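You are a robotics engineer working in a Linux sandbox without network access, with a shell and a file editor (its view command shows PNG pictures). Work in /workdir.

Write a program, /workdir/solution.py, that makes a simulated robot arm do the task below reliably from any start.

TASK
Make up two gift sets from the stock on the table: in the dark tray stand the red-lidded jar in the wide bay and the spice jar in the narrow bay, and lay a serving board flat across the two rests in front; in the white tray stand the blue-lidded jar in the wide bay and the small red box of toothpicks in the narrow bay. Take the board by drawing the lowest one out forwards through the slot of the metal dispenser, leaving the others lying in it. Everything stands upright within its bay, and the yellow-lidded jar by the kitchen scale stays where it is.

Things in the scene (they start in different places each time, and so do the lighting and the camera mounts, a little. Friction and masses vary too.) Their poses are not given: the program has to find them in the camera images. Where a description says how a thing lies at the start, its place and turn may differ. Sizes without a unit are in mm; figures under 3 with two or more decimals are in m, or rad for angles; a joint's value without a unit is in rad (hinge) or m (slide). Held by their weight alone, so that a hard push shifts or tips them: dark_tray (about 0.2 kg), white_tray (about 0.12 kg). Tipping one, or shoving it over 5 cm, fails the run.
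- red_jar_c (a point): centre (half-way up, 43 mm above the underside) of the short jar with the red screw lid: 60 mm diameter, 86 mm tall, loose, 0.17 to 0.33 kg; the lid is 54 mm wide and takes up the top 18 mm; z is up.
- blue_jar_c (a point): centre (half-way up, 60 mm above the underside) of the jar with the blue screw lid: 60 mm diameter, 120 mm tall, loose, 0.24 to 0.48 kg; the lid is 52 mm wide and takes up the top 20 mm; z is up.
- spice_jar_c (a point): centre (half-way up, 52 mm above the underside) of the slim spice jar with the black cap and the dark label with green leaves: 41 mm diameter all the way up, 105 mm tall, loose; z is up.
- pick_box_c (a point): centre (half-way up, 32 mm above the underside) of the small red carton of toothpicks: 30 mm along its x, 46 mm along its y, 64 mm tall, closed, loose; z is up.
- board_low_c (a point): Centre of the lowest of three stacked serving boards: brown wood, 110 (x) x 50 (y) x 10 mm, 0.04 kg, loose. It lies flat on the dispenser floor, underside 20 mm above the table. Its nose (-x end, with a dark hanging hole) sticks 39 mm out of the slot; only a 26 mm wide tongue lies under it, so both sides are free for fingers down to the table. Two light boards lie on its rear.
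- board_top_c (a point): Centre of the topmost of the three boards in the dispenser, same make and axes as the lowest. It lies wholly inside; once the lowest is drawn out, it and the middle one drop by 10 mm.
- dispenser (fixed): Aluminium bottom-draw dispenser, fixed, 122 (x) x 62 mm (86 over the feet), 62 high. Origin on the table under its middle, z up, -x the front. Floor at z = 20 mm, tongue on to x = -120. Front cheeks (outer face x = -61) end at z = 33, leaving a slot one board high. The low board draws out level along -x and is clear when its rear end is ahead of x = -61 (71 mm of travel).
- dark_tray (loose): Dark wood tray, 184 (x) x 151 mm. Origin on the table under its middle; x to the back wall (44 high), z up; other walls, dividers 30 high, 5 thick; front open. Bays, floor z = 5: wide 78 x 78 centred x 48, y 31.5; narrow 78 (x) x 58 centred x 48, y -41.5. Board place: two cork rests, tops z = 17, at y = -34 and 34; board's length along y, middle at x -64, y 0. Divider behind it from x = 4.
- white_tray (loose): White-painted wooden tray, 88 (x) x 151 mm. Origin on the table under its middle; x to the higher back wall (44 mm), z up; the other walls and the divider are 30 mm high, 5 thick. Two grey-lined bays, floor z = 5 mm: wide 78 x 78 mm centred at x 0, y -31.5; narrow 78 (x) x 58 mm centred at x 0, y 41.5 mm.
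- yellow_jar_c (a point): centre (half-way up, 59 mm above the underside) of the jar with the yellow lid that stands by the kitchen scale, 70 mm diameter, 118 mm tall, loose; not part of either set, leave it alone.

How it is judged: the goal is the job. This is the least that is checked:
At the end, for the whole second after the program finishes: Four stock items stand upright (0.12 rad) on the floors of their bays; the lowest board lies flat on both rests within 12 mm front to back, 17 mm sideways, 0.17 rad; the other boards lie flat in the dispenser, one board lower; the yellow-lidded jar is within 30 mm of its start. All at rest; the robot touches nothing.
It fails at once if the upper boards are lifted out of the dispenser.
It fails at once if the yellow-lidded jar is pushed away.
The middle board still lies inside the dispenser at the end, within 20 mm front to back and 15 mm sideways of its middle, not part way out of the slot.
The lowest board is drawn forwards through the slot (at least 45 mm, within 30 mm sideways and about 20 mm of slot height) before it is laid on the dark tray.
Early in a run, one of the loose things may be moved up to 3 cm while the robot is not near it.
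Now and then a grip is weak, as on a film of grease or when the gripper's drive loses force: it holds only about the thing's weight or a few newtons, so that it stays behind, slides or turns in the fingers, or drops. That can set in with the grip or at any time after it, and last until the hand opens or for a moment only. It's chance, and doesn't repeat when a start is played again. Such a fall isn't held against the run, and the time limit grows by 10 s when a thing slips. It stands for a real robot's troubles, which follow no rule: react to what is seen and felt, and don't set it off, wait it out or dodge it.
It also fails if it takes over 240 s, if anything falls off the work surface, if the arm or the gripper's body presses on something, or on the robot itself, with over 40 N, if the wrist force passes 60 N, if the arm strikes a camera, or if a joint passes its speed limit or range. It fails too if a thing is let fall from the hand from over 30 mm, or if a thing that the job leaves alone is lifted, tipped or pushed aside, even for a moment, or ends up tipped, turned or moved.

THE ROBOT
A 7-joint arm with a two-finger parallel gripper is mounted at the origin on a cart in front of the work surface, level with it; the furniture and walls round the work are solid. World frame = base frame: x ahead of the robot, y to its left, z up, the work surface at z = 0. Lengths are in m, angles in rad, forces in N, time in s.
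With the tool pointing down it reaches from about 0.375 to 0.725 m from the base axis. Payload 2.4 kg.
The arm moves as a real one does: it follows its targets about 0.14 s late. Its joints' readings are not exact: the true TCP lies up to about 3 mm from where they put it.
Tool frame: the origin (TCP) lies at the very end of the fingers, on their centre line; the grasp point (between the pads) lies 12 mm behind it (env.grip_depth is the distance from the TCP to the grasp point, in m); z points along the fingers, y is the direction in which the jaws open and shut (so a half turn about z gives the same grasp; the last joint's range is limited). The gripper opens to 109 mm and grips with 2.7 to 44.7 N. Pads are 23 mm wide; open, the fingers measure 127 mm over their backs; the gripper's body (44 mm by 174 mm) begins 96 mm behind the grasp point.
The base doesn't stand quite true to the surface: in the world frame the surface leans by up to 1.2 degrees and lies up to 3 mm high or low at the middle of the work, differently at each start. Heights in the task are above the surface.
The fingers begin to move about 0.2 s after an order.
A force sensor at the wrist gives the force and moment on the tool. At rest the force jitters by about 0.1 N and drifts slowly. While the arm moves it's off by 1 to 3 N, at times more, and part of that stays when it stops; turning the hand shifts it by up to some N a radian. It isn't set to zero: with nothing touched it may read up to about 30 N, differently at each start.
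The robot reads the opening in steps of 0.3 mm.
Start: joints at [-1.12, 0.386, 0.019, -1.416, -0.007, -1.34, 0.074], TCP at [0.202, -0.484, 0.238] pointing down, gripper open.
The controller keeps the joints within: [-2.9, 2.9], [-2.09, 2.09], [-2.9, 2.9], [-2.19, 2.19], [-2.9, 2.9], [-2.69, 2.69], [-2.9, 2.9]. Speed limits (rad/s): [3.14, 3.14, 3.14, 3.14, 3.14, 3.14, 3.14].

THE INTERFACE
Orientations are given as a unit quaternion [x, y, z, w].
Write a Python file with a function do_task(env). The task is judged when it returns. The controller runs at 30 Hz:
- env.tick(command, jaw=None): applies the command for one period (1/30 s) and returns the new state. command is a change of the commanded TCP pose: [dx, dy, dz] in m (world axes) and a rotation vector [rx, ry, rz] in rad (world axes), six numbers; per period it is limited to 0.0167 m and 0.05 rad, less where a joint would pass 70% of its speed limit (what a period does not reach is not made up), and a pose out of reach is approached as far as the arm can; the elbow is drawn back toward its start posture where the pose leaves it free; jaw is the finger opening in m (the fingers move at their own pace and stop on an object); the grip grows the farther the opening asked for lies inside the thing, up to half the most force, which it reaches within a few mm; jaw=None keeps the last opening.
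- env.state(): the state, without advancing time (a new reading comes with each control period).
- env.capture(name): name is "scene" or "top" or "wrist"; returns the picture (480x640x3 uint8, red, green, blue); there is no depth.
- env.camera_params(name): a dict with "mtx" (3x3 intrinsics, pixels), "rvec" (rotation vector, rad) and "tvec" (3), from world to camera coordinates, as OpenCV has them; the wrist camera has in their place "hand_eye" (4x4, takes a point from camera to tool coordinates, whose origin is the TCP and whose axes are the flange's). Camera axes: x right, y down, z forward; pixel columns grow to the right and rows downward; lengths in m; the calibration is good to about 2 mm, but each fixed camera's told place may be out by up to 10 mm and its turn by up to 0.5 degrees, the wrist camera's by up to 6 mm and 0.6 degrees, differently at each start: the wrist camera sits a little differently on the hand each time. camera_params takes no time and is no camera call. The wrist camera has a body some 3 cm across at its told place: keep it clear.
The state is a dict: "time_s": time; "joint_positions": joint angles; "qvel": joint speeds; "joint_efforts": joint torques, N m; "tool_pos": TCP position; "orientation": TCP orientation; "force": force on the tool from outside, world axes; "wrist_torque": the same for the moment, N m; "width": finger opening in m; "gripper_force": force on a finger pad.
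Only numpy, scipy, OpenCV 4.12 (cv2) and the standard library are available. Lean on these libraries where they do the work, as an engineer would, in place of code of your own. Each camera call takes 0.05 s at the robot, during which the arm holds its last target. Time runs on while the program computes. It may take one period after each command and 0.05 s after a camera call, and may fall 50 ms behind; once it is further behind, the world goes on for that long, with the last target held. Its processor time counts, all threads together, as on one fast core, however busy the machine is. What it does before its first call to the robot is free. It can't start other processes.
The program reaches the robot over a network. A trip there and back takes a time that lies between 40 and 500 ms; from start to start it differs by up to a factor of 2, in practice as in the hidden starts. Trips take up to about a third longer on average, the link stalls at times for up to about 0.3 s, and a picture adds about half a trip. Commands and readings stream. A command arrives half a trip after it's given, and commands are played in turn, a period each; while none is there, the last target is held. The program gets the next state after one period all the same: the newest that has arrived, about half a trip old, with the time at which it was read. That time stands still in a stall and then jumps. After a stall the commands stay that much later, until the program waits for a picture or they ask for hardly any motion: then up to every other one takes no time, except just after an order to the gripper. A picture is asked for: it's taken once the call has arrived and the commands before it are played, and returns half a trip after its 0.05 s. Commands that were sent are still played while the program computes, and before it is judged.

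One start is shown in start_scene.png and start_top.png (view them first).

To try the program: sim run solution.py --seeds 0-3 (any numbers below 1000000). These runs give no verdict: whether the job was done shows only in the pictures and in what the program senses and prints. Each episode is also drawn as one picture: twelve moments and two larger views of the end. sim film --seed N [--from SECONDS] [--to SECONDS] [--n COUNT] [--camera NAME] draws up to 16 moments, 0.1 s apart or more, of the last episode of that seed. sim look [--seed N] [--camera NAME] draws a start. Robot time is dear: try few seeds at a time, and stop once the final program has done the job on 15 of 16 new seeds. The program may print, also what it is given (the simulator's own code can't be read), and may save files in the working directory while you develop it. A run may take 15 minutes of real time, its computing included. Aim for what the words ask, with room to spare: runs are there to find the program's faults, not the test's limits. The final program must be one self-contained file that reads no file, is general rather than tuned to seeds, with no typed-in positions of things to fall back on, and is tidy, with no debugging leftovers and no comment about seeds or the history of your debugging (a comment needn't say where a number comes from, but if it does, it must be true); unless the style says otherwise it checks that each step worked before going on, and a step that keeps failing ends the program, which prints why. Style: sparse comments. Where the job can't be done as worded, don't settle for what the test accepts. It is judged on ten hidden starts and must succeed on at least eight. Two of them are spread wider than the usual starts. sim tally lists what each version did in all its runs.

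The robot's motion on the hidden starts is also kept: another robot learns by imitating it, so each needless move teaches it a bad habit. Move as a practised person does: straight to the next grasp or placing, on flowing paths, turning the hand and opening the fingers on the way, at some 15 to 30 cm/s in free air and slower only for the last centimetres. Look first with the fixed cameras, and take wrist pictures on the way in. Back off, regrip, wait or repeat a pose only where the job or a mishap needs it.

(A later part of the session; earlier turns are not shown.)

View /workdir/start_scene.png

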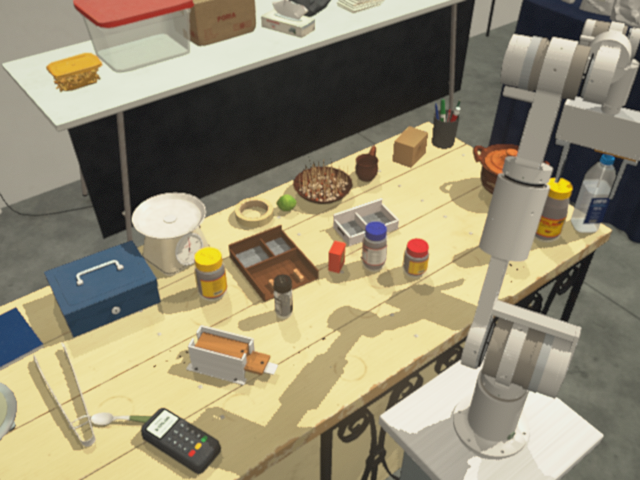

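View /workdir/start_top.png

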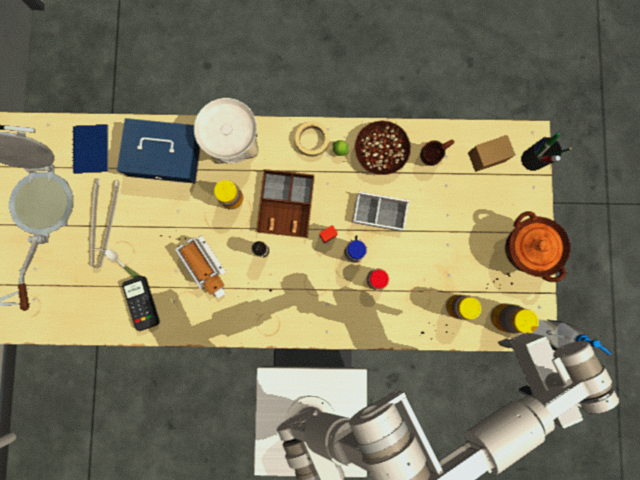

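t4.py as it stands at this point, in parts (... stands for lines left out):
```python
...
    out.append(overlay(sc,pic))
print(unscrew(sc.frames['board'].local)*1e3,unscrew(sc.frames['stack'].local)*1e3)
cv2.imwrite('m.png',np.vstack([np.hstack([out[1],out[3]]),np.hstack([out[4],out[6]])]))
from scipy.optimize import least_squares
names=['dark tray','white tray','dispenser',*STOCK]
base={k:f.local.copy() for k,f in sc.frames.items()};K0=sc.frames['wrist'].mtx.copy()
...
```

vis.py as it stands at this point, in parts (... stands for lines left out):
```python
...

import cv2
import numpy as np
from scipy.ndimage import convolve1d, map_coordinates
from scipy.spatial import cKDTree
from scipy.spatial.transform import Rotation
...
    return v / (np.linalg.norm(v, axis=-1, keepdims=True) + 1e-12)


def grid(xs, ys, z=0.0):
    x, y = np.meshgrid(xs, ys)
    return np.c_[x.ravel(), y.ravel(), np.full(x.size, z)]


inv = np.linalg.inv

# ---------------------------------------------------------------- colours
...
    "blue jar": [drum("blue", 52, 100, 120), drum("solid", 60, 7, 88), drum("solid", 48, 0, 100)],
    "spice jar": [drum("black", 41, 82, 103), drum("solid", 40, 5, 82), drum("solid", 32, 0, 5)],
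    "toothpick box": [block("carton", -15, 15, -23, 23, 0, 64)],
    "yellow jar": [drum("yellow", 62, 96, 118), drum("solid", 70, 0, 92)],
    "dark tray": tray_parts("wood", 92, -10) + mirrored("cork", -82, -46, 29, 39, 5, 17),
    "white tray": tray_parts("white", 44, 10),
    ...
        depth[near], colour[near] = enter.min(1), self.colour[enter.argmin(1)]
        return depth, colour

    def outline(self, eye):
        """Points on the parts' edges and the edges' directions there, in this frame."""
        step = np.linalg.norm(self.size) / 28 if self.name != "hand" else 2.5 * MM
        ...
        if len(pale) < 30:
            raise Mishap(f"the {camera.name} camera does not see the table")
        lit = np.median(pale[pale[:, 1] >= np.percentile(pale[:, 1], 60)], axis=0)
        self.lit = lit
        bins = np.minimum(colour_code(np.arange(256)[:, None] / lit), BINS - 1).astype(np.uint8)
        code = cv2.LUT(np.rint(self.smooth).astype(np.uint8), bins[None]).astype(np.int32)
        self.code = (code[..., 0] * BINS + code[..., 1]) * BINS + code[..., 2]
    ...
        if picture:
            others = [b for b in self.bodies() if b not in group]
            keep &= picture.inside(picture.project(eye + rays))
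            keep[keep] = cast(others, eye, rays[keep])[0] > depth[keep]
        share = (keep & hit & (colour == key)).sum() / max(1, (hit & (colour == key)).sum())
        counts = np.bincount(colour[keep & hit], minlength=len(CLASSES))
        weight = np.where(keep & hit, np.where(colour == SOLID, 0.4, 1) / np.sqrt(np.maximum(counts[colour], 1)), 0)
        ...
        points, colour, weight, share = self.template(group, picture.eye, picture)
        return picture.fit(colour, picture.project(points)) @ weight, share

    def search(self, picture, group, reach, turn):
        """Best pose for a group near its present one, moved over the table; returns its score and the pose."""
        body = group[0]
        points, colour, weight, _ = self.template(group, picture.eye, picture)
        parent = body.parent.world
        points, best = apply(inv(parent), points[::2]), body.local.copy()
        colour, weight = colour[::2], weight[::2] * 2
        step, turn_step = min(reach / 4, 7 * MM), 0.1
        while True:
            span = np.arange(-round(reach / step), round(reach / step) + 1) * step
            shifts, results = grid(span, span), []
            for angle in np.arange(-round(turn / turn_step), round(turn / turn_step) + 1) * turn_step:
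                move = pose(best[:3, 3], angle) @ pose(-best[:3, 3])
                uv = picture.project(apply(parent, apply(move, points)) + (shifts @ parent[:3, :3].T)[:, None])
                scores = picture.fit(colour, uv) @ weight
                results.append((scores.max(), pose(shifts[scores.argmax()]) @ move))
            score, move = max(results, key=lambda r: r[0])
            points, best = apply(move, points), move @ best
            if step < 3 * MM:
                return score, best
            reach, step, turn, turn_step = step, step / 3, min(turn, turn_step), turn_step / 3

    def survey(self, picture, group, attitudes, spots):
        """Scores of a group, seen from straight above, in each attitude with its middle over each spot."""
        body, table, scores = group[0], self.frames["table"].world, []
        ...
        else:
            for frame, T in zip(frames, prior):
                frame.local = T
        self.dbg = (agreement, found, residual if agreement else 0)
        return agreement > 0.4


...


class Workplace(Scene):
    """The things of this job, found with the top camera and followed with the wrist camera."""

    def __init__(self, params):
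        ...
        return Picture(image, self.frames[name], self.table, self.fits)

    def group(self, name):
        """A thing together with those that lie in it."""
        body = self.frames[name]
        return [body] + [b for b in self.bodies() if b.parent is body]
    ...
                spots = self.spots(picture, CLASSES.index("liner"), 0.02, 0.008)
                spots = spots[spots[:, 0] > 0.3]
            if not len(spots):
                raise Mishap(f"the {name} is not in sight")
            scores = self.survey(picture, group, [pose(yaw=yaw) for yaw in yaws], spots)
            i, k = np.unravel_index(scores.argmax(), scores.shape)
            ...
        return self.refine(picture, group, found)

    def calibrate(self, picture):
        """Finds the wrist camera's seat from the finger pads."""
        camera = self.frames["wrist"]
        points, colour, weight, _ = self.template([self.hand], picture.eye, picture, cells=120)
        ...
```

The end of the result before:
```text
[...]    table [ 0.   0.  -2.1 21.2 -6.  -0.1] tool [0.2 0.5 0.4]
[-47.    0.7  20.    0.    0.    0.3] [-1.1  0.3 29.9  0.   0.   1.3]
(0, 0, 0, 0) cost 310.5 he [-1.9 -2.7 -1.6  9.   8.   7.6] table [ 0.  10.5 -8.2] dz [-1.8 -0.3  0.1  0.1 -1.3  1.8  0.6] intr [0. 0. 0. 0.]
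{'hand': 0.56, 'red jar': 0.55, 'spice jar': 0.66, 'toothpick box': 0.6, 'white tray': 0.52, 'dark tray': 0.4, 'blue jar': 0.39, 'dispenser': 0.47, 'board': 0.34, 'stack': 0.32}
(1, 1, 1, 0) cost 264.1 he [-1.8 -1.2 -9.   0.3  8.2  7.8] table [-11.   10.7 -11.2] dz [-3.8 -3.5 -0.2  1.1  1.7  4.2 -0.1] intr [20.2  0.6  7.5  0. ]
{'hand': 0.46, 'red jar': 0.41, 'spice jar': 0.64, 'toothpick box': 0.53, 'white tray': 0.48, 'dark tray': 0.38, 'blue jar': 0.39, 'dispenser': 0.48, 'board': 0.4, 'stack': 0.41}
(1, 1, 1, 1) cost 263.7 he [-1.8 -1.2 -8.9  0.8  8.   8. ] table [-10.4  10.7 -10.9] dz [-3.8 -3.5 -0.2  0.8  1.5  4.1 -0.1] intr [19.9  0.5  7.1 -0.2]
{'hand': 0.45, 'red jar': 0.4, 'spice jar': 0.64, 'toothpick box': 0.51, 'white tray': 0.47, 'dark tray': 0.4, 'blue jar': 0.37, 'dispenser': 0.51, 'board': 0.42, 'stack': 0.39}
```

```bash
cd /workdir; python3 - <<'E'
s=open('t4.py').read()
s=s[:s.index('def res(')]+'''
pics=list({id(o[0]):0 for o in OBS})
def res(x,free,show=False):
    y=x[41:];x=x[:41]
    sc.frames['wrist'].local=he@screw(x[:6]*1e-3); sc.table.local=screw(np.r_[0,0,x[6:9],0]*1e-3)
    for i,k in enumerate(names): sc.frames[k].local=base[k]@screw(np.r_[x[9+4*i:12+4*i],0,0,x[12+4*i]]*1e-3)
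    f,cx,cy,k1=x[-4:]*free;R=[];st={}
    for pic,s,found in OBS:
        e=y[3:].reshape(-1,6)[pics.index(id(pic))]
        Z=Rotation.from_euler('z',s['joint_positions'][0])
        sc.tool.local=screw(np.r_[s["tool_pos"], (Rotation.from_rotvec(Z.apply(y[:3])*1e-3)*Rotation.from_quat(s["orientation"])).as_rotvec()])@screw(e*1e-3)
        for b,(l,n,px) in found:
            p=apply(inv(sc.frames['wrist'].world)@b.world,l);q=p[:,:2]/p[:,2:];q=q*(1+k1*1e-2*(q*q).sum(1,keepdims=True))
            r=(n*(px-(q*(K0[0,0]+f)+K0[:2,2]+(cx,cy)))).sum(1);R.append(r*(.4 if b.name=='hand' else 1));st.setdefault(b.name,[]).extend(r)
    if show: print({k:round(float(np.median(np.abs(v))),2) for k,v in st.items()})
    return np.concatenate(R+[x[11:-4:4]/1.,x*.003,y[:3]*.03,y[3:]*.6])
for free in [(0,0,0,0),(0,0,0,1),(1,1,1,1)]:
    r=least_squares(res,np.zeros(41+3+6*len(pics)),args=(np.array(free),),loss='soft_l1',f_scale=.4,max_nfev=25);x=r.x
    print(free,'cost %.1f'%r.cost,'he',x[:6],'table',x[6:9],'dz',x[11:37:4],'intr',x[37:41],'bias',x[41:44]);res(x,np.array(free),1);print(x[44:].reshape(-1,6))
'''
open('t4b.py','w').write(s)
s=open('t4.py').read();open('t4.py','w').write(s[:s.index('from scipy.optimize')])
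E
OMP_NUM_THREADS=1 python3 t4b.py | tail -30
```

```text
(0, 0, 0, 0) cost 287.8 he [-1.6 -2.8 -1.4  9.   4.8  4.2] table [-11.1  11.9 -20.4] dz [ 1.4 -1.8  4.1 -0.7  2.2 -0.3 -0.2] intr [0. 0. 0. 0.] bias [ -4.3 -13.7  -3. ]
{'hand': 0.55, 'red jar': 0.3, 'spice jar': 0.63, 'toothpick box': 0.37, 'white tray': 0.29, 'dark tray': 0.3, 'blue jar': 0.35, 'dispenser': 0.47, 'board': 0.25, 'stack': 0.34}
[[-0.5  5.1  0.9 -0.6  2.2  1.3]
 [ 0.2  4.7  0.4  1.2 -1.7 -4.3]
 [ 1.7  4.4  0.3 -0.4  0.5 -7.5]
 [-1.1  0.1  0.4 -0.2  2.   1.7]
 [-0.1 -0.3 -0.9  0.3  0.4 -5.8]
 [-0.1 -0.2  0.3  3.  -0.3  1.3]
 [ 1.2 -0.4 -1.  -0.  -2.1  0.1]
 [ 1.8 -0.4 -1.1  0.  -0.5  0.1]]
(0, 0, 0, 1) cost 283.4 he [-1.4 -2.8 -1.1  9.5  4.2  4.7] table [-12.4  14.4 -25.3] dz [ 0.6 -2.1  3.4 -1.   0.9 -0.1 -0.4] intr [ 0.   0.   0.  -0.7] bias [ -0.8 -18.4  -2.7]
{'hand': 0.54, 'red jar': 0.3, 'spice jar': 0.6, 'toothpick box': 0.36, 'white tray': 0.29, 'dark tray': 0.32, 'blue jar': 0.35, 'dispenser': 0.44, 'board': 0.23, 'stack': 0.34}
[[-0.6  4.1  1.8 -0.7  1.6  1.8]
 [ 0.4  3.8  0.9  1.4 -2.4 -4.4]
 [ 1.7  3.6 -0.3 -0.3  0.4 -8.1]
 [-1.  -0.2  0.9 -1.2  0.4  0.7]
 [-0.4 -0.2 -1.8  1.4  1.6 -5.8]
 [-0.2 -0.5  0.8  0.7 -0.3  1. ]
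 [ 1.3 -0.1 -2.   0.1 -1.6  0.2]
 [ 1.9 -0.1 -2.1  0.2 -0.3  0.2]]
(1, 1, 1, 1) cost 251.5 he [-1.8 -1.6 -5.8 -0.2 11.1  4.3] table [-15.9  12.5 -22. ] dz [-2.  -4.1  0.9  0.   1.8  0.9 -0.6] intr [12.   2.   6.5 -0. ] bias [  1.1 -13.4  -3.7]
{'hand': 0.51, 'red jar': 0.28, 'spice jar': 0.49, 'toothpick box': 0.32, 'white tray': 0.24, 'dark tray': 0.28, 'blue jar': 0.39, 'dispenser': 0.45, 'board': 0.27, 'stack': 0.36}
[[-0.3  3.1  0.9 -0.7  1.9  2.1]
 [ 0.3  3.1  0.6  1.6 -1.9 -2.6]
 [ 1.2  3.1 -1.  -0.1  0.  -5.5]
 [-0.8 -0.   0.5 -0.4  1.6  0.6]
 [-0.4 -0.1 -1.1  1.5  1.  -4.5]
 [ 0.  -0.5  0.4  0.2 -0.9  0.5]
 [ 0.8 -0.3 -0.3  0.1 -0.9  0.3]
 [ 1.5 -0.4 -0.4  0.2 -0.   0.3]]
```

```bash
cd /workdir; cat > arm.py <<'E'


# ---------------------------------------------------------------- motion

RATE = 30
FLIP = pose(roll=np.pi)
FAST, SLOW, TURN = 0.28, 0.07, 1.25


def hand_pose(q):
    """Tool pose from x, y, z, yaw, pitch and roll, where all angles zero is pointing down."""
    return pose(q[:3], *q[3:]) @ FLIP


def hand_coords(T):
    return np.r_[T[:3, 3], Rotation.from_matrix((T @ FLIP)[:3, :3]).as_euler("ZYX")]


def tool_pose(state):
    return screw(np.r_[state["tool_pos"], Rotation.from_quat(state["orientation"]).as_rotvec()])


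class Arm:
    """Streams smooth paths given in the table's frame."""

    def __init__(self, env, table):
        self.env, self.table = env, table
        self.state = env.state()
        self.target = tool_pose(self.state)
        self.jaw = self.state["width"]
        self.watch = None

    @property
    def at(self):
        return hand_coords(inv(self.table.world) @ self.target)

    def step(self, target):
        turn = Rotation.from_matrix(target[:3, :3] @ self.target[:3, :3].T).as_rotvec()
        self.state = self.env.tick(np.r_[target[:3, 3] - self.target[:3, 3], turn], self.jaw)
        self.target = target

    def hold(self, seconds):
        for _ in range(round(seconds * RATE)):
            self.step(self.target)

    def move(self, *legs, blend=0.4):
        """Runs through (coordinates, speed) legs, rounding the corners."""
        points, times = [self.at], [0.0]
        for q, speed in legs:
            q = np.r_[q, np.zeros(6 - len(q))]
            d = q - points[-1]
            times.append(times[-1] + max(np.linalg.norm(d[:3]) / speed, np.linalg.norm(d[3:]) / TURN, 1e-3))
            points.append(q)
        window = np.hanning(round(blend * RATE) + 2)[1:-1]
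        t = np.arange(-len(window) // 2, times[-1] * RATE + len(window) / 2) / RATE
        path = np.column_stack([np.interp(t, times, column) for column in np.transpose(points)])
        for q in convolve1d(path, window / window.sum(), axis=0, mode="nearest"):
            self.step(self.table.world @ hand_pose(q))

    def capture(self, name):
        """Takes a picture at rest, and ties the target to where the arm really is."""
        image = self.env.capture(name)
        self.state = self.env.state()
        self.target = tool_pose(self.state)
        return image
E
cat > p3.py <<'E'
import pickle
def do_task(env):
    np.set_printoptions(precision=1,suppress=True,linewidth=200)
    w=Workplace(env.camera_params);arm=Arm(env,w.table);log=[];pics=[]
    st=arm.step
    def step(T): st(T);log.append((T,arm.jaw,arm.state))
    arm.step=step
    im=arm.capture('top');pics.append(('top',im,arm.state));w.find_all(w.picture('top',im,arm.state));print()
    def look(k):
        arm.hold(.17);im=arm.capture('wrist');pics.append(('wrist',im,arm.state));p=w.picture('wrist',im,arm.state);w.calibrate(p);w.track(p,k);print()
    def touch(k,off,yaw,h):
        b=w.frames[k];P=apply(b.local,off);y=heading(b.local)*(not b.round[0])+yaw
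        arm.jaw=.1;arm.move((np.r_[arm.at[:2],.17,arm.at[3]],FAST),(np.r_[P[:2],.17,y],FAST));look(k)
        P=apply(b.local,off);arm.jaw=0.004;arm.move((np.r_[P[:2],P[2]+.008,y],.12));arm.hold(.8);f0=arm.state['force'][2];n=len(log)
        for i in range(150):
            arm.step(pose((0,0,-.00012))@arm.target)
            if arm.state['force'][2]-f0>3:break
        arm.hold(.7)
        L=[(apply(inv(w.table.world),s['tool_pos'])[2]-P[2],s['force'][2]-f0) for _,_,s in log[n:]]
        print('TOUCH',k,'first contact at',[round(z*1e3,1) for z,f in L if f>1.0][:1],'end',np.array(L[-1])*(1e3,1),'cmd',(arm.at[2]-P[2])*1e3)
    touch('white tray',(0,-.03,.005),0,.17)
    touch('dark tray',(-.04,0,.005),0,.17)
    touch('dispenser',(-.085,0,.030),0,.17)
    b=w.frames['red jar'];P=b.local[:3,3]
    arm.move((np.r_[arm.at[:2],.17,arm.at[3]],FAST));arm.jaw=.09;arm.move((np.r_[P[:2],.16,0],FAST));look('red jar');P=b.local[:3,3]
    arm.move((np.r_[P[:2],.042,0],.12));arm.hold(.5);f0=arm.state['force'].copy()
    for j in (.060,.059,.058,.056,.04):
        arm.jaw=j;arm.hold(1.);print(j,arm.state['width'],arm.state['gripper_force'],arm.state['force']-f0)
    arm.move((np.r_[P[:2],.062,0],.1));arm.hold(.17);pics.append(('held',arm.capture('wrist'),arm.state));print('weight',arm.state['force']-f0)
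    arm.move((np.r_[P[:2],.044,0],.1));n=len(log)
    for i in range(70):
        arm.step(pose((0,0,-.00015))@arm.target)
        if arm.state['force'][2]-f0[2]>35:break
    arm.hold(.7)
    for T,j,s in log[n::5]:print('%.1f %.1f'%(T[2,3]*1e3,s['tool_pos'][2]*1e3),s['force']-f0)
    pickle.dump(dict(log=log,pics=pics),open('d/touch0.pkl','wb'))
E
cat vis.py arm.py p3.py > dev.py; sim run dev.py --seeds 0
```

```text
seed 0: ran (47.55 s, 0.64 s of it while the program computed)
  peaks (forces smoothed over 0.04 s; joint_speed as a share of its limit): {'wrist_N': 45.55, 'joint_speed': 0.23}
  printed:
    dark  0.84 2nd 0.22 e0.97 | white 0.91 2nd 0.40 e0.93 | dispe 0.73 2nd 0.32 e0.91 | red j 0.82 2nd -0.24 e1.00 | blue  0.89 2nd -0.18 e1.00 | spice 0.86 2nd 0.25 e0.86 | tooth 0.87 2nd -0.06 e0.97 | 
       white tray score 0.88 [-9.3  0.7 -0.  -0.   0.  33.3] 
    TOUCH white tray first contact at [np.float64(1.5)] end [ 1.2 10.8] cmd -1.4799544575083674
       dark tray score 0.96 [ 5.6 15.9 -0.   0.   0.   0. ] MOVED 
    TOUCH dark tray first contact at [np.float64(-0.7)] end [-0.9 14.9] cmd -3.7588006602718202
       dispenser score 0.81 [-3.3 -0.3  0.  -0.   0.   0. ] 
    TOUCH dispenser first contact at [np.float64(0.3)] end [ 0.2 17.7] cmd -4.118892621604007
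       red jar score 0.86 [-0.   4.7 -0.   0.   0.  -0. ] 
    0.06 0.06251000000000001 0.11737978860764997 [0.2 0.1 0.6]
    0.059 0.059318 11.243142466191784 [ 0.3  0.1 -0.3]
    0.058 0.059052 22.27831431986644 [ 0.2  0.3 -0.9]
    0.056 0.059052 22.279343049024618 [ 0.3  0.6 -1.2]
    0.04 0.059052 22.28128202715766 [ 0.3  0.6 -1.5]
    weight [ 0.3  0.6 -1.8]
    40.3 58.3 [ 0.1  0.6 -1.9]
    39.6 58.2 [ 0.1  1.2 -2.2]
    38.8 50.6 [ 0.7  0.6 -1.3]
    38.1 43.3 [ 0.4  0.6 -1.6]
    37.3 40.8 [ 0.3  0.7 -2.1]
    36.6 39.8 [ 0.2  0.7 -1.9]
    35.8 39.0 [-0.1  0.5 -1.8]
    35.1 38.3 [ 0.3  0.4 -1.7]
    34.3 38.2 [-1.   1.4  7.3]
    33.6 38.1 [-1.9  1.9 13.2]
    32.8 38.1 [-2.6  2.3 15.7]
    32.1 38.0 [-3.2  3.2 21.5]
    31.3 38.0 [-4.2  3.5 26.1]
    30.6 37.9 [-4.   4.1 31.1]
    30.0 37.8 [-5.4  5.  34.5]
    30.0 37.6 [-5.5  5.3 39.9]
    30.0 37.4 [-5.5  5.8 43.1]
    30.0 37.3 [-5.5  5.7 43.4]
    30.0 37.2 [-5.6  6.2 43.6]
seed 0 drawn, picture: /workdir/pics/film_4_0.png
1 run
```

```bash
cd /workdir; python3 - <<'E'
import pickle,cv2,numpy as np
D=pickle.load(open('d/p0.pkl','rb'))
def P(c):
    p=D[c+'_p'];return p['mtx']@np.c_[cv2.Rodrigues(p['rvec'])[0],p['tvec']]
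for n,a,b in [('tall yellow',(537,319),(552,162)),('scale',(236,131),(153,207)),('yellow',(255,183),(207,231)),('bottle',(612,341),(600,134))]:
    X=cv2.triangulatePoints(P('top'),P('scene'),np.array(a,float),np.array(b,float)).ravel();print(n,X[:3]/X[3])
T=pickle.load(open('d/touch0.pkl','rb'));cv2.imwrite('m.png',np.hstack([p[1][...,::-1] for p in T['pics'][-3:]]))
L=T['log']
E
```

View /workdir/m.png

```text
tall yellow [ 0.30146216 -0.57241492  0.13529341]
scale [0.82736197 0.2400627  0.11789971]
yellow [0.67954423 0.18515009 0.10737751]
bottle [ 0.26593815 -0.72965952  0.16775742]
```

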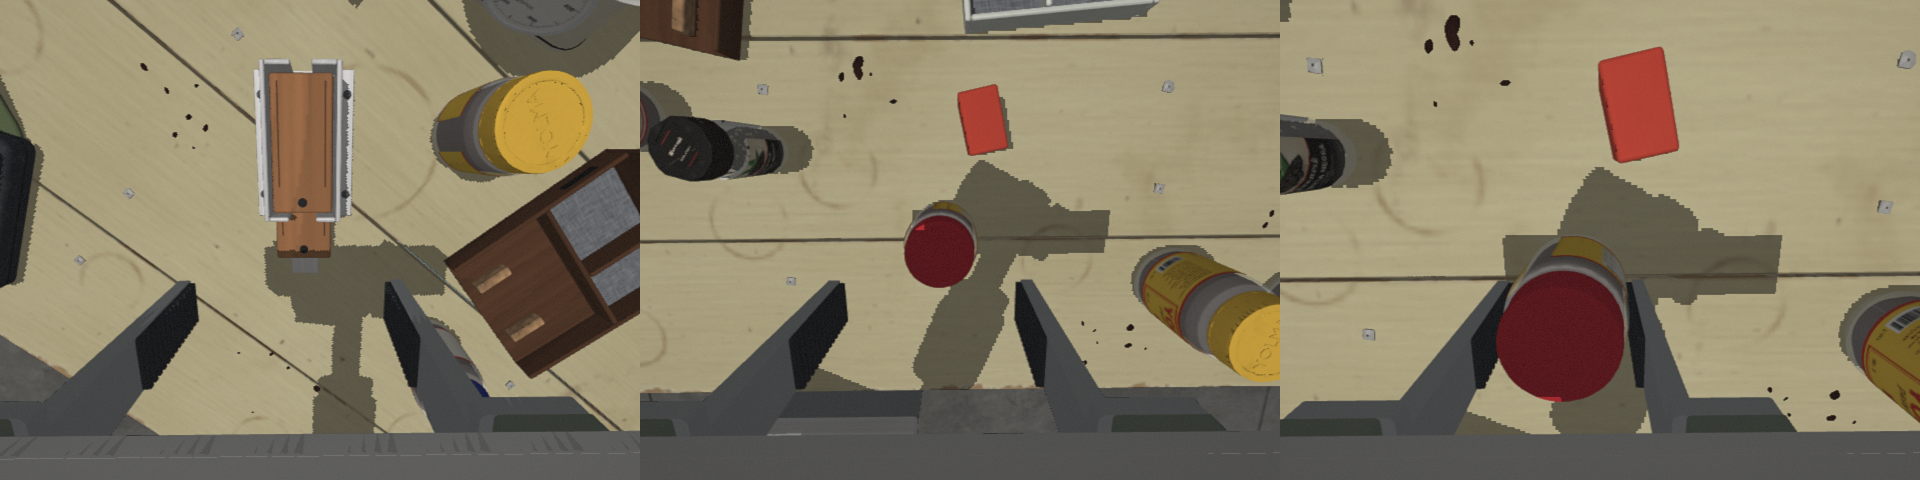

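```bash
cd /workdir; python3 - <<'E'
s=open('vis.py').read()
s=s[:s.index('LOOSE = (')]
# search over explicit candidate moves
a=s.index('    def search(');b=s.index('    def survey(')
s=s[:a]+'''    def search(self, picture, group, reach, turn):
        """Best pose for a group near its present one, moved over the table; returns its score and the pose."""
        body = group[0]
        points, colour, weight, _ = self.template(group, picture.eye, picture)
        parent = body.parent.world
        points, best = apply(inv(parent), points), body.local
        step, turn_step = min(reach / 3, 7 * MM), 0.1
        while True:
            span = np.arange(-round(reach / step), round(reach / step) + 1) * step
            shifts, results = grid(span, span), []
            some = slice(None, None, 2 if step > 5 * MM else 1)
            for angle in np.arange(-round(turn / turn_step), round(turn / turn_step) + 1) * turn_step:
                move = pose(best[:3, 3], angle) @ pose(-best[:3, 3])
                uv = picture.project(apply(parent @ move, points[some]) + (shifts @ parent[:3, :3].T)[:, None])
                scores = picture.fit(colour[some], uv) @ weight[some]
                results.append((scores.max(), pose(shifts[scores.argmax()]) @ move))
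            score, move = max(results, key=lambda r: r[0])
            points, best = apply(move, points), move @ best
            if step < 3 * MM:
                return score, best
            reach, step, turn, turn_step = step, step / 3, min(turn, turn_step), turn_step / 3

'''+s[b:]
s=s.replace('''            keep[keep] = cast(others, eye, rays[keep])[0] > depth[keep]
''','''            keep[keep] = cast(others, eye, rays[keep])[0] > np.where(hit, depth, 10)[keep]
''')
s=s.replace("        self.lit = lit\n","")
s=s.replace('''        self.dbg = (agreement, found, residual if agreement else 0)
''','''        self.dbg = (agreement, found, residual if agreement else 0)  #DBG
''')
s=s.replace('''def grid(xs''','''def tool_pose(state):
    return screw(np.r_[state["tool_pos"], Rotation.from_quat(state["orientation"]).as_rotvec()])


def grid(xs''')
s=s.replace('''    def outline(self, eye):''','''    def gaps(self, points):
        """Horizontal distance from points in the table's frame to each part, and the heights of the parts' tops."""
        T = inv(self.chain()[-1].world) @ self.world
        if T[2, 2] < 0.95:
            corners = apply(T, self.corners)
            ends = np.linspace(*apply(T, [(0, 0, 0), (0, 0, self.size[2])]), 5)
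            distance = np.linalg.norm(points[:, None, :2] - ends[:, :2], axis=2) - self.size[:2].max() / 2
            return distance, np.full(5, corners[:, 2].max())
        p = apply(inv(T), points)[:, None, :2]
        square = np.linalg.norm(np.maximum(np.maximum(self.lo[:, :2] - p, p - self.hi[:, :2]), 0), axis=2)
        return np.where(self.round, np.linalg.norm(p, axis=2) - self.hi[:, 0], square), self.hi[:, 2] + T[2, 3]

    def outline(self, eye):''')
open('a_vis.py','w').write(s)
E
cat > b_work.py <<'E'
UNPLACED = (30, 30, 0.8, 2, 2, 200)
STOCK = ("red jar", "blue jar", "spice jar", "toothpick box")
SEEN = 0.45


class Workplace(Scene):
    """The things of this job, found with the top camera and followed with the wrist camera."""

    def __init__(self, params):
        super().__init__()
        self.table = self.add("table", None, np.eye(4), (0, 0, 6, 12, 12, 0))
        self.tool = self.add("tool", None, np.eye(4), np.zeros(6))
        self.hand = self.add("hand", self.tool, np.eye(4), np.zeros(6))
        self.grip = self.add("grip", self.tool, np.eye(4), np.zeros(6))
        top, wrist = params("top"), params("wrist")
        seat = inv(screw(np.r_[np.ravel(top["tvec"]), np.ravel(top["rvec"])]))
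        self.add("top", None, seat, (6, 6, 6, 5, 5, 5)).mtx = np.array(top["mtx"])
        self.add("wrist", self.tool, np.array(wrist["hand_eye"]), (4, 4, 4, 6, 6, 6)).mtx = np.array(wrist["mtx"])
        self.calibrated = False

    def picture(self, name, image, state):
        self.tool.local = tool_pose(state)
        self.reset(self.tool, (1, 1, 0.7, 4, 4, 4))
        self.hand.shape(finger_parts(state["width"]))
        picture = Picture(image, self.frames[name], self.table, self.fits)
        if name == "wrist" and not self.calibrated:
            self.calibrated = self.calibrate(picture)
        return picture

    def calibrate(self, picture):
        """Finds the wrist camera's seat from the finger pads."""
        camera, black = picture.camera, CLASSES.index("black")
        y = self.hand.lo[0, 1]
        pad = grid(np.linspace(-0.011, 0.011, 8), np.linspace(-0.059, -0.001, 16), y)[:, [0, 2, 1]]
        pads = apply(self.hand.world, np.vstack([pad, pad * (1, -1, 1)]))
        shifts = grid(*[np.arange(-9, 10) * MM] * 2)
        uv = picture.project(pads - (shifts @ camera.world[:3, :3].T)[:, None])
        shift = shifts[picture.fit(black, uv).mean(1).argmax()]
        return self.refine(picture, [self.hand], camera.local @ pose(shift), (8, 4, 3), camera)

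    def group(self, name):
        """A thing together with those that lie in it."""
        body = self.frames[name]
        return [body] + [b for b in self.bodies() if b.parent is body]

    def on_table(self, body):
        return inv(self.table.world) @ body.world

    def obstacles(self, *but):
        return [b for b in self.bodies() if self.table in b.chain() and b.name not in but]

    def spots(self, picture, colour, height, step):
        """Places in and around the arm's reach where a picture shows a colour."""
        spots = grid(np.arange(0.18, 0.8, step), np.arange(-0.65, 0.65, step))
        spots = spots[abs(np.hypot(*spots.T[:2]) - 0.54) < 0.26]
        uv = picture.project(apply(self.table.world, spots + (0, 0, height)))
        return spots[picture.fit(CLASSES.index(colour), uv) > 0.35]

    def find(self, picture, name, spots, yaws):
        """Puts a thing at the best of the spots and yaws; tells whether it is really there."""
        if not len(spots):
            return False
        group = self.group(name)
        scores = self.survey(picture, group, [pose(yaw=yaw) for yaw in yaws], spots)
        i, k = np.unravel_index(scores.argmax(), scores.shape)
        group[0].local = pose(spots[k], yaws[i])
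        score, group[0].local = self.search(picture, group, 0.012, 0.1 * (len(yaws) > 1))
        self.refine(picture, group, reaches=(2, 2))
        self.loosen(group[0], (3, 3, 0, 0, 0, 30 * (len(yaws) > 1)))
        log(f"find {name} {score:.2f} {scores.max():.2f} {group[0].local[:2,3]} {heading(group[0].local):.2f}")  #DBG
        return score > SEEN

    def find_all(self, picture):
        facing = np.arange(-1.2, 1.21, 0.12)
        for name, colour, height, step, yaws in (
                ("dark tray", "wood", 0.02, 0.012, facing), ("white tray", "liner", 0.02, 0.008, facing),
                ("dispenser", "board", 0.05, 0.008, np.arange(-1.2, 2, 0.12)),
                ("red jar", "red", 0.086, 0.006, [0]), ("blue jar", "blue", 0.12, 0.006, [0]),
                ("spice jar", "black", 0.1, 0.005, [0]),
                ("toothpick box", "carton", 0.064, 0.005, np.arange(0, np.pi, 0.26))):
            body = self.add(name, self.table, np.eye(4), UNPLACED, MODELS[name])
            if name == "dispenser":
                self.add("board", body, pose((-0.045, 0, 0.02)), (2, 1, 0.2, 0, 0, 8), MODELS["board"])
                self.add("stack", body, pose((0, 0, 0.03)), (1.5, 1, 0.3, 0, 0, 8), MODELS["stack"])
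            if not self.find(picture, name, self.spots(picture, colour, height, step), yaws):
                raise Mishap(f"the {name} is not in sight")
        # Every yellow lid marks a tall jar to keep clear of.
        spots = self.spots(picture, "yellow", 0.118, 0.008)
        for n in range(4):
            jar = self.add(f"yellow jar {n}", self.table, np.eye(4), UNPLACED, MODELS["yellow jar"])
            if not self.find(picture, jar.name, spots, [0]):
                jar.parts = []
                break
            spots = spots[np.linalg.norm(spots - jar.local[:3, 3], axis=1) > 0.06]

    def track(self, picture, name, reach=0.045, least_share=0.6):
        """Updates a thing that rests on the table; tells whether it was seen."""
        group = self.group(name)
        body = group[0]
        if self.score(picture, group)[1] < least_share:
            return False
        turns = not (body.round[0] and body.local[2, 2] > 0.9)
        score, found = self.search(picture, group, reach, 0.2 * turns)
        log(f"   track {name} {score:.2f} jump {(found[:2,3]-body.local[:2,3])*1e3}")  #DBG
        if score < SEEN:
            return False
        doubt = 2.5 * np.sqrt(self.cov[body.slot, body.slot]) + np.array((5, 5, 5, 80, 80, 80)) * MM
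        moved = (abs(unscrew(inv(body.local) @ found)) > doubt).any()
        self.loosen(body, np.array((1, 1, 0, 0, 0, 5 * turns)) * (25 if moved else 1))
        ok = self.refine(picture, group, found)  #DBG
        log(f"      moved {moved} agree {self.dbg[0]:.2f} at {body.local[:3,3]*1e3} {heading(body.local):.3f}"); return ok  #DBG
        return self.refine(picture, group, found)

    def attach(self, body):
        """Hangs a thing on the hand, centred and squared between the fingers."""
        self.grip.local = pose((0, 0, -0.012)) @ FLIP
        T = inv(self.grip.world) @ body.world
        if not body.round[0]:
            axis = T[:2, np.hypot(*T[:2, :3]).argmax()]
            T = pose(yaw=-wrap(np.arctan2(axis[1], axis[0]), np.pi / 2)) @ T
        T[1, 3] -= apply(T, body.middle)[1]
        body.parent, body.local = self.grip, T
        self.reset(body, np.zeros(6))

    def detach(self, body, spread):
        body.parent, body.local = self.table, self.on_table(body)
        self.reset(body, spread)

    def track_held(self, picture, body):
        """Measures how a held thing has slid or swung in the fingers; tells whether it is still there."""
        points, colour, weight, _ = self.template([body], picture.eye, picture)
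        points = apply(inv(self.grip.world), points)
        shifts = grid(np.arange(-3, 4) * 0.004, np.arange(-14, 3) * 0.003)[:, [0, 2, 1]]
        best = []
        for swing in np.arange(-6, 7) * 0.1:
            moved = apply(pose(pitch=swing), points) + shifts[:, None]
            scores = picture.fit(colour, picture.project(apply(self.grip.world, moved))) @ weight
            scores -= 2 * np.linalg.norm(shifts, axis=1) + 0.2 * abs(swing)
            best.append((scores.max(), pose(shifts[scores.argmax()], pitch=swing)))
        move = max(best, key=lambda b: b[0])[1]
        shift = unscrew(move)
        self.reset(self.grip, (3 + abs(shift[0]) / MM, 0.7, 4 + abs(shift[2]) / MM, 5, 20 + abs(shift[4]) / MM, 8))
        g0 = self.grip.local  #DBG
        fitted = self.refine(picture, [body], self.grip.local @ move, (10, 6, 3, 3), self.grip)
        log(f"   held {body.name} start {shift*1e3} fit {unscrew(inv(g0)@self.grip.local)*1e3} agree {self.dbg[0]:.2f} score {self.score(picture, [body])[0]:.2f}")  #DBG
        return fitted and self.score(picture, [body])[0] > SEEN


# ---------------------------------------------------------------- motion

RATE = 30
FAST, BRISK, SLOW, TURN = 0.28, 0.17, 0.06, 1.2


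def hand_pose(q):
    """Tool pose from x, y, z, yaw, pitch and roll; with all angles zero it points down."""
    return pose(q[:3], *q[3:]) @ FLIP


def hand_coords(T):
    return np.r_[T[:3, 3], Rotation.from_matrix((T @ FLIP)[:3, :3]).as_euler("ZYX")]


def shifted(q, ahead=0.0, up=0.0):
    return q + (ahead * np.cos(q[3]), ahead * np.sin(q[3]), up, 0, 0, 0)


def wrist_turn(q):
    """The hand's yaw from the line of the arm, which the last joint has to supply."""
    return wrap(q[3] - np.arctan2(q[1], q[0]))


class Arm:
    """Streams smooth paths that are given in the table's frame."""

    def __init__(self, env):
        self.env = env
        self.state = env.state()
        self.target = tool_pose(self.state)
        self.ground = np.eye(4)
        self.jaw = self.state["width"]
        self.least_width = 0.0

    @property
    def at(self):
        return self.unwound(hand_coords(inv(self.ground) @ self.target))

    @staticmethod
    def unwound(q):
        return np.r_[q[:3], np.arctan2(q[1], q[0]) + wrist_turn(q), q[4:]]

    def step(self, target):
        turn = Rotation.from_matrix(target[:3, :3] @ self.target[:3, :3].T).as_rotvec()
        self.state = self.env.tick(np.r_[target[:3, 3] - self.target[:3, 3], turn], self.jaw)
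        self.target = target

    def hold(self, seconds):
        for _ in range(round(seconds * RATE)):
            self.step(self.target)

    def move(self, legs, jaw=None, jaw_after=0, blend=0.4, guard=None):
        """Runs through (coordinates, speed) legs with rounded corners; the jaw is set after jaw_after legs."""
        points, times = [self.at], [0.0]
        for q, speed in legs:
            q = self.unwound(q)
            d = q - points[-1]
            times.append(times[-1] + max(np.linalg.norm(d[:3]) / speed, np.linalg.norm(d[3:]) / TURN, 1e-3))
            points.append(q)
        window = np.hanning(round(blend * RATE) + 2)[1:-1]
        clock = np.arange(-(len(window) // 2), times[-1] * RATE + len(window) / 2 + 1) / RATE
        path = np.column_stack([np.interp(clock, times, column) for column in np.transpose(points)])
        path = convolve1d(path, window / window.sum(), axis=0, mode="nearest")
        force = self.state["force"].copy()
        for i, (t, q) in enumerate(zip(clock, path)):
            if jaw is not None and t >= times[jaw_after]:
                self.jaw = jaw
            self.step(self.ground @ hand_pose(q))
            if guard and np.linalg.norm(self.state["force"] - force) > guard:
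                self.target_back()
                raise Mishap("the hand ran into something")
            if self.state["width"] < self.least_width:
                self.brake(q, q - path[max(i - 1, 0)])
                raise Mishap("it slipped out of the fingers")

    def brake(self, q, velocity):
        for share in np.linspace(0.85, 0, 6):
            q = q + velocity * share
            self.step(self.ground @ hand_pose(q))

    def target_back(self):
        """Takes the load off by returning the target to just above where the arm was last seen."""
        start, end = self.at, shifted(self.unwound(hand_coords(inv(self.ground) @ tool_pose(self.state))), up=0.004)
        for q in np.linspace(start, end, 2 + int(np.linalg.norm((end - start)[:3]) / 0.008))[1:]:
            self.step(self.ground @ hand_pose(q))

    def capture(self, name):
        """Takes a picture with the arm at rest, and ties the target to where the arm is."""
        image = self.env.capture(name)
        self.state = self.env.state()
        self.target = tool_pose(self.state)
        return image


# ---------------------------------------------------------------- the job

# Tray, place in it and the yaws that fit (None for any).
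PLACES = {
    "red jar": ("dark tray", (0.048, 0.0315, 0.005), None),
    "spice jar": ("dark tray", (0.050, -0.0415, 0.005), None),
    "blue jar": ("white tray", (0, -0.0315, 0.005), None),
    "toothpick box": ("white tray", (0, 0.0415, 0.005), (-np.pi / 2, np.pi / 2)),
    "board": ("dark tray", (-0.064, 0, 0.017), (-np.pi / 2, np.pi / 2)),
}
# Height of the fingertips above a standing thing's underside.
TIP_HEIGHT = {"red jar": 0.042, "blue jar": 0.068, "spice jar": 0.060, "toothpick box": 0.034}
ATTEMPTS = 5
MOST_WRIST_TURN = 2.6


def hand_points(width):
    """Points on the underside and outside of the hand and its camera, in the tool's frame."""
    y = width / 2
    rows = [(0.012, y, 0), (0.012, y + 0.01, 0), (0.012, y + 0.011, -0.045), (0.017, y + 0.035, -0.088),
            (0.022, 0.087, -0.107), (0.022, 0.045, -0.107), (0.022, 0, -0.107)]
    points = [(sx * x, sy * y, z) for x, y, z in rows for sx in (-1, 1) for sy in (-1, 1)]
    return np.array(points + [(0.095, 0.017, -0.155), (0.06, 0.017, -0.155)])


class Job:
    def __init__(self, env):
        self.work = Workplace(env.camera_params)
        self.arm = Arm(env)
        self.held = None
        self.done = set()

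    # ---- seeing

    def look(self, camera="wrist"):
        self.arm.hold(0.17)
        return self.work.picture(camera, self.arm.capture(camera), self.arm.state)

    def update(self, picture, name):
        """Follows everything on the table that is well in view, then the named thing, which must be seen."""
        work = self.work
        for body in work.obstacles(name, *self.done):
            if body.parent is work.table:
                work.track(picture, body.name, least_share=0.75)
        seen = work.track(picture, name, least_share=0.25)
        self.arm.ground = tool_pose(self.arm.state) @ inv(work.tool.world) @ work.table.world
        snap(self, picture)  #DBG
        return seen

    # ---- planning

    def room(self, q, width, *but):
        """Least sideways distance from the hand at q, or coming down to it, to anything it could hit."""
        points = apply(hand_pose(q), hand_points(width))
        least = 1.0
        for body in self.work.obstacles(*but):
            distance, tops = body.gaps(points)
            least = min(least, np.maximum(distance, points[:, 2:] - tops).min())
        return least

    def choose(self, options, width, yaw, *but):
        """The hand pose with room for the fingers that needs the least turning; options are (q, cost) pairs."""
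        def cost(option):
            q, extra = option
            turning = abs(wrap(q[3] - self.arm.at[3])) * 0.3 + abs(wrap(q[3] - yaw))
            return extra + turning + 150 * max(0, 0.025 - self.room(q, width(q), *but))

        return min((o for o in options if abs(wrist_turn(o[0])) < MOST_WRIST_TURN), key=cost)[0]

    def route(self, goal, width):
        """Legs to a goal, or to a point above it, as low as the things on the way allow."""
        start, goal = self.arm.at, self.arm.unwound(goal)
        points = hand_points(width)
        if self.held:
            points = np.vstack([points, apply(self.in_hand(), self.held.corners * (0.8, 0.8, 1) if self.held.round[0] else self.held.corners)])
        share = np.linspace(0, 1, 25)
        line = start + share[:, None] * (goal - start)
        cloud = np.array([apply(hand_pose(q), points) for q in line])
        flat = cloud.reshape(-1, 3)
        floor = np.full(len(flat), 0.03)
        for body in self.work.obstacles():
            distance, tops = body.gaps(flat)
            floor = np.maximum(floor, np.where(distance < 0.04, tops + 0.022, 0).max(1))
        z = line[:, 2] + (floor - flat[:, 2]).reshape(len(line), -1).max(1)
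        z = maximum_filter1d(z, 3, mode="nearest")
        z[0], z[-1] = max(z[0], start[2]), max(z[-1], goal[2])
        line[:, 2] = z
        legs, i = [(line[0], BRISK if self.held else 0.22)], 0
        while i < len(line) - 1:
            i += 1 + np.argmax((z[i + 1:] - z[i]) / (share[i + 1:] - share[i]) + 1e-9 * share[i + 1:])
            legs.append((line[i], FAST))
        return legs

    def descend(self, goal, entry, jaw=None):
        """Comes in over a goal, then straight down the last stretch of height entry."""
        over = shifted(goal, up=max(entry, min(self.arm.at[2] - goal[2] - 0.03, entry + 0.03)))
        legs = [(over, BRISK), (shifted(goal, up=0.012), BRISK), (goal, SLOW)]
        self.arm.move(legs, jaw, len(legs), blend=0.33, guard=15)

    def in_hand(self):
        return inv(self.work.tool.world) @ self.held.world

    def span(self, body, q):
        """A thing's width between the fingers of the hand at q."""
        if body.round[0]:
            return body.size[0]
        return body.size[abs(hand_pose(q)[:3, 1] @ self.work.on_table(body)[:3, :3]).argmax()]

    def grasp_pose(self, body, yaw):
        T = self.work.on_table(body)
        if body.name == "board":
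            return np.r_[apply(T, (-0.039, 0, -0.003)), heading(T), 0, 0]
        xyz = apply(T, (0, 0, TIP_HEIGHT[body.name]))
        if body.round[0]:
            options = [(np.r_[xyz, yaw + turn, 0, 0], 0) for turn in np.arange(-8, 9) * 0.2]
        else:
            options = [(np.r_[xyz, heading(T) + k * np.pi / 2, 0, 0], 0 if k % 2 else 1.5) for k in range(4)]
        return self.choose(options, lambda q: self.span(body, q) + 0.03, yaw, body.name)

    def place_pose(self, body, yaw):
        tray, spot, yaws = PLACES[body.name]
        T, grasp = self.work.on_table(self.work.frames[tray]), inv(self.in_hand())
        spot = np.add(spot, (0, 0, 0.001))
        if yaws is None:
            first = yaw - hand_coords(T @ grasp)[3]
            yaws = first + np.arange(-8, 9) * 0.2
        options = [(hand_coords(T @ pose(spot, turn) @ grasp), 0) for turn in yaws]
        return self.choose(options, lambda q: self.arm.state["width"] + 0.016, yaw, tray)

    # ---- doing

    def pick(self, body):
        arm, work = self.arm, self.work
        tray = work.frames[PLACES[body.name][0]]
        target = body.parent.name if body.parent is not work.table else body.name
        q = self.grasp_pose(body, heading(tray.local))
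        rise = apply(work.on_table(body), body.corners)[:, 2].max() - q[2]
        opening = self.span(body, q) + 0.03
        arm.move(self.route(shifted(q, -0.02, rise + 0.055), max(opening, arm.jaw)), opening, 1)
        if not self.update(self.look(), target):
            raise Mishap("it is not where it was")
        q = self.grasp_pose(body, q[3])
        size = self.span(body, q)
        arm.jaw = size + 0.03
        self.descend(q, rise + 0.015, max(size - 0.022, 0))
        for _ in range(2 * RATE):
            arm.step(arm.target)
            if arm.state["gripper_force"] > 15:
                break
        log(f"grip {body.name} width {arm.state['width']*1e3:.1f} force {arm.state['gripper_force']:.1f} q {q}")  #DBG
        if arm.state["gripper_force"] <= 15 or not -0.011 < arm.state["width"] - size < 0.008:
            raise Mishap("the fingers got no firm hold")
        work.tool.local = work.table.world @ hand_pose(q)
        work.attach(body)
        self.held, arm.least_width = body, size - 0.014

    def draw(self, board):
        """Pulls the held board level out of the slot until its rear end is clear."""
        arm, work = self.arm, self.work
        dispenser = work.frames["dispenser"]
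        for _ in range(3):
            rear = apply(inv(dispenser.world) @ board.world, board.corners)[:, 0].max()
            if rear < -0.064:
                work.frames["stack"].local = pose((0, 0, 0.02))
                return
            q = arm.at
            q[:3] += work.on_table(dispenser)[:3, :3] @ (-0.069 - rear, 0, 0.0007)
            arm.move([(q, 0.11)], guard=20)
            if not work.track_held(picture := self.look(), board):
                raise Mishap("it stayed behind")
            snap(self, picture)  #DBG
        raise Mishap("it does not come out of the slot")

    def place(self, body):
        arm, work = self.arm, self.work
        tray = work.frames[PLACES[body.name][0]]
        q = self.place_pose(body, heading(tray.local))
        hover = shifted(q, up=0.055)
        hover[:3] -= work.on_table(tray)[:3, 0] * (0.015 if body.name == "board" else 0.05)
        arm.move(self.route(hover, arm.state["width"]))
        picture = self.look()
        if not work.track_held(picture, body):
            raise Mishap("it is no longer in the fingers")
        if not self.update(picture, tray.name):
            raise Mishap(f"the {tray.name} is not to be seen")
        q = self.place_pose(body, q[3])
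        self.descend(q, 0.035 if body.name == "board" else 0.04)
        log(f"place {body.name} q {q}")  #DBG
        work.tool.local = work.table.world @ hand_pose(shifted(q, up=-0.001))
        self.release((2, 2, 1, 2, 2, 20))

    def release(self, spread):
        arm = self.arm
        if self.held:
            self.work.detach(self.held, spread)
        self.held, arm.least_width = None, 0.0
        arm.jaw = arm.state["width"] + 0.016
        arm.hold(0.3)

    def order(self):
        """The stock by the shortest way round, the lower thing of each tray first; then the board."""
        frames = self.work.frames

        def travel(names):
            stops = [self.arm.at[:3]]
            for name in names:
                stops += [frames[name].local[:3, 3], apply(frames[PLACES[name][0]].local, PLACES[name][1])]
            return np.linalg.norm(np.diff(stops + [frames["dispenser"].local[:3, 3]], axis=0), axis=1).sum()

        orders = [o for o in itertools.permutations(STOCK)
                  if o.index("red jar") < o.index("spice jar") and o.index("toothpick box") < o.index("blue jar")]
        return [*min(orders, key=travel), "board"]

    def run(self):
        arm, work = self.arm, self.work
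        picture = work.picture("top", arm.capture("top"), arm.state)
        work.find_all(picture)
        snap(self, picture)  #DBG
        for name in self.order():
            body = work.frames[name]
            self.pick(body)
            if name == "board":
                self.draw(body)
            self.place(body)
            self.done.add(name)
        arm.move([(shifted(arm.at, up=0.16), 0.22)])
        snap(self, self.look())  #DBG


def do_task(env):
    try:
        Job(env).run()
    except Mishap as mishap:
        print("Stopped:", mishap)
E
cat > dbg2.py <<'E'

import pickle,os
np.set_printoptions(precision=2,suppress=True,linewidth=200)
G={'t':0,'ims':[],'log':[],'caps':[]}
def log(s): print('%6.1f'%G['t'],s)
def snap(job,pic): G['ims'].append((pic.image,[pic.project(apply(b.world,b.corners[:0])) for b in []],{k:(f.parent and f.parent.name,f.local.copy(),f.parts) for k,f in job.work.frames.items()},pic.camera.name))
class Spy:
    def __init__(s,e): s.e=e;s.camera_params=e.camera_params;s.state=e.state
    def tick(s,c,j=None):
        st=s.e.tick(c,j);G['t']=st['time_s'];G['log'].append((c,j,st));return st
    def capture(s,n):
        im=s.e.capture(n);G['caps'].append((n,im,s.e.state()));return im
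_do=do_task
def do_task(env):
    try:_do(Spy(env))
    finally:
        G['params']={n:env.camera_params(n) for n in ('top','wrist','scene')}
        key='%d'%(abs(G['params']['top']['tvec'][0])*1e7%1e5);print('dump',key)
        pickle.dump(G,open(f'd/run_{key}.pkl','wb'))
E
cat > mk.sh <<'E'
cat a_vis.py b_work.py > full.py
cat full.py dbg2.py $1 > dev.py
grep -v '#DBG' full.py > solution.py
E
sed -i 's/^inv = np.linalg.inv/inv = np.linalg.inv\nFLIP = pose(roll=np.pi)/; s/import convolve1d, map_coordinates/import convolve1d, maximum_filter1d/' a_vis.py; printf '\n\n' >> a_vis.py
cat > show.py <<'E'
import sys,pickle
exec(open('solution.py').read());exec(open('dbg.py').read())
G=pickle.load(open(f'd/run_{sys.argv[1]}.pkl','rb'));w=Workplace(lambda n:G['params'][n]);out=[]
sel=eval(sys.argv[2]) if len(sys.argv)>2 else range(len(G['ims']))
for i in sel:
    im,_,fr,cam=G['ims'][i]
    for k,(p,T,parts) in fr.items():
        f=w.frames.get(k) or w.add(k,None,T,np.zeros(6));f.local=T;f.parts=[]
        if parts:f.shape(parts)
    for k,(p,T,parts) in fr.items(): w.frames[k].parent=p and w.frames[p]
    out.append(overlay(w,Picture(im,w.frames[cam],w.table,w.fits),1 if len(sel)>4 else 2))
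n=4 if len(sel)>9 else 3 if len(sel)>4 else min(2,len(sel))
while len(out)%n:out.append(out[0]*0)
cv2.imwrite('m.png',np.vstack([np.hstack(out[k:k+n]) for k in range(0,len(out),n)]))
E
cat > fake.py <<'E'
# offline smoke test: kinematic env with blank handling, only to catch exceptions up to the first wrist picture
exec(open('dev.py').read())
D=pickle.load(open('d/p0.pkl','rb'))
class E:
    s=dict(D['s'])
    def state(s):return dict(s.s)
    def camera_params(s,n):return D[n+'_p']
    def capture(s,n):return D[n]
    def tick(s,c,j=None):
        s.s['tool_pos']=s.s['tool_pos']+c[:3];s.s['orientation']=(Rotation.from_rotvec(c[3:])*Rotation.from_quat(s.s['orientation'])).as_quat();s.s['time_s']+=1/30;return dict(s.s)
_do(E())
E
sh mk.sh; python3 fake.py
```

```text
   0.0 find dark tray 0.91 0.71 [0.64 0.02] -0.25
   0.0 find white tray 0.87 0.81 [ 0.61 -0.29] 0.07
   0.0 find dispenser 0.77 0.81 [0.58 0.3 ] 0.70
   0.0 find red jar 0.82 0.77 [ 0.39 -0.2 ] -0.00
   0.0 find blue jar 0.87 0.75 [0.5  0.07] -0.00
   0.0 find spice jar 0.85 0.80 [ 0.47 -0.04] 0.00
   0.0 find toothpick box 0.85 0.66 [ 0.48 -0.23] 1.78
   0.0 find yellow jar 0 0.89 0.66 [0.68 0.19] 0.01
   0.0 find yellow jar 1 0.89 0.62 [ 0.34 -0.42] 0.00
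   0.0 find yellow jar 2 0.75 0.44 [ 0.3  -0.57] 0.00
   0.0 find yellow jar 3 0.31 0.03 [ 0.34 -0.38] 0.00
   0.0    track white tray 0.17 jump [-21.   -39.67]
   0.0    track red jar 0.23 jump [-32.67 -49.  ]
   0.0    track toothpick box 0.01 jump [46.67 30.33]
Stopped: it is not where it was
```

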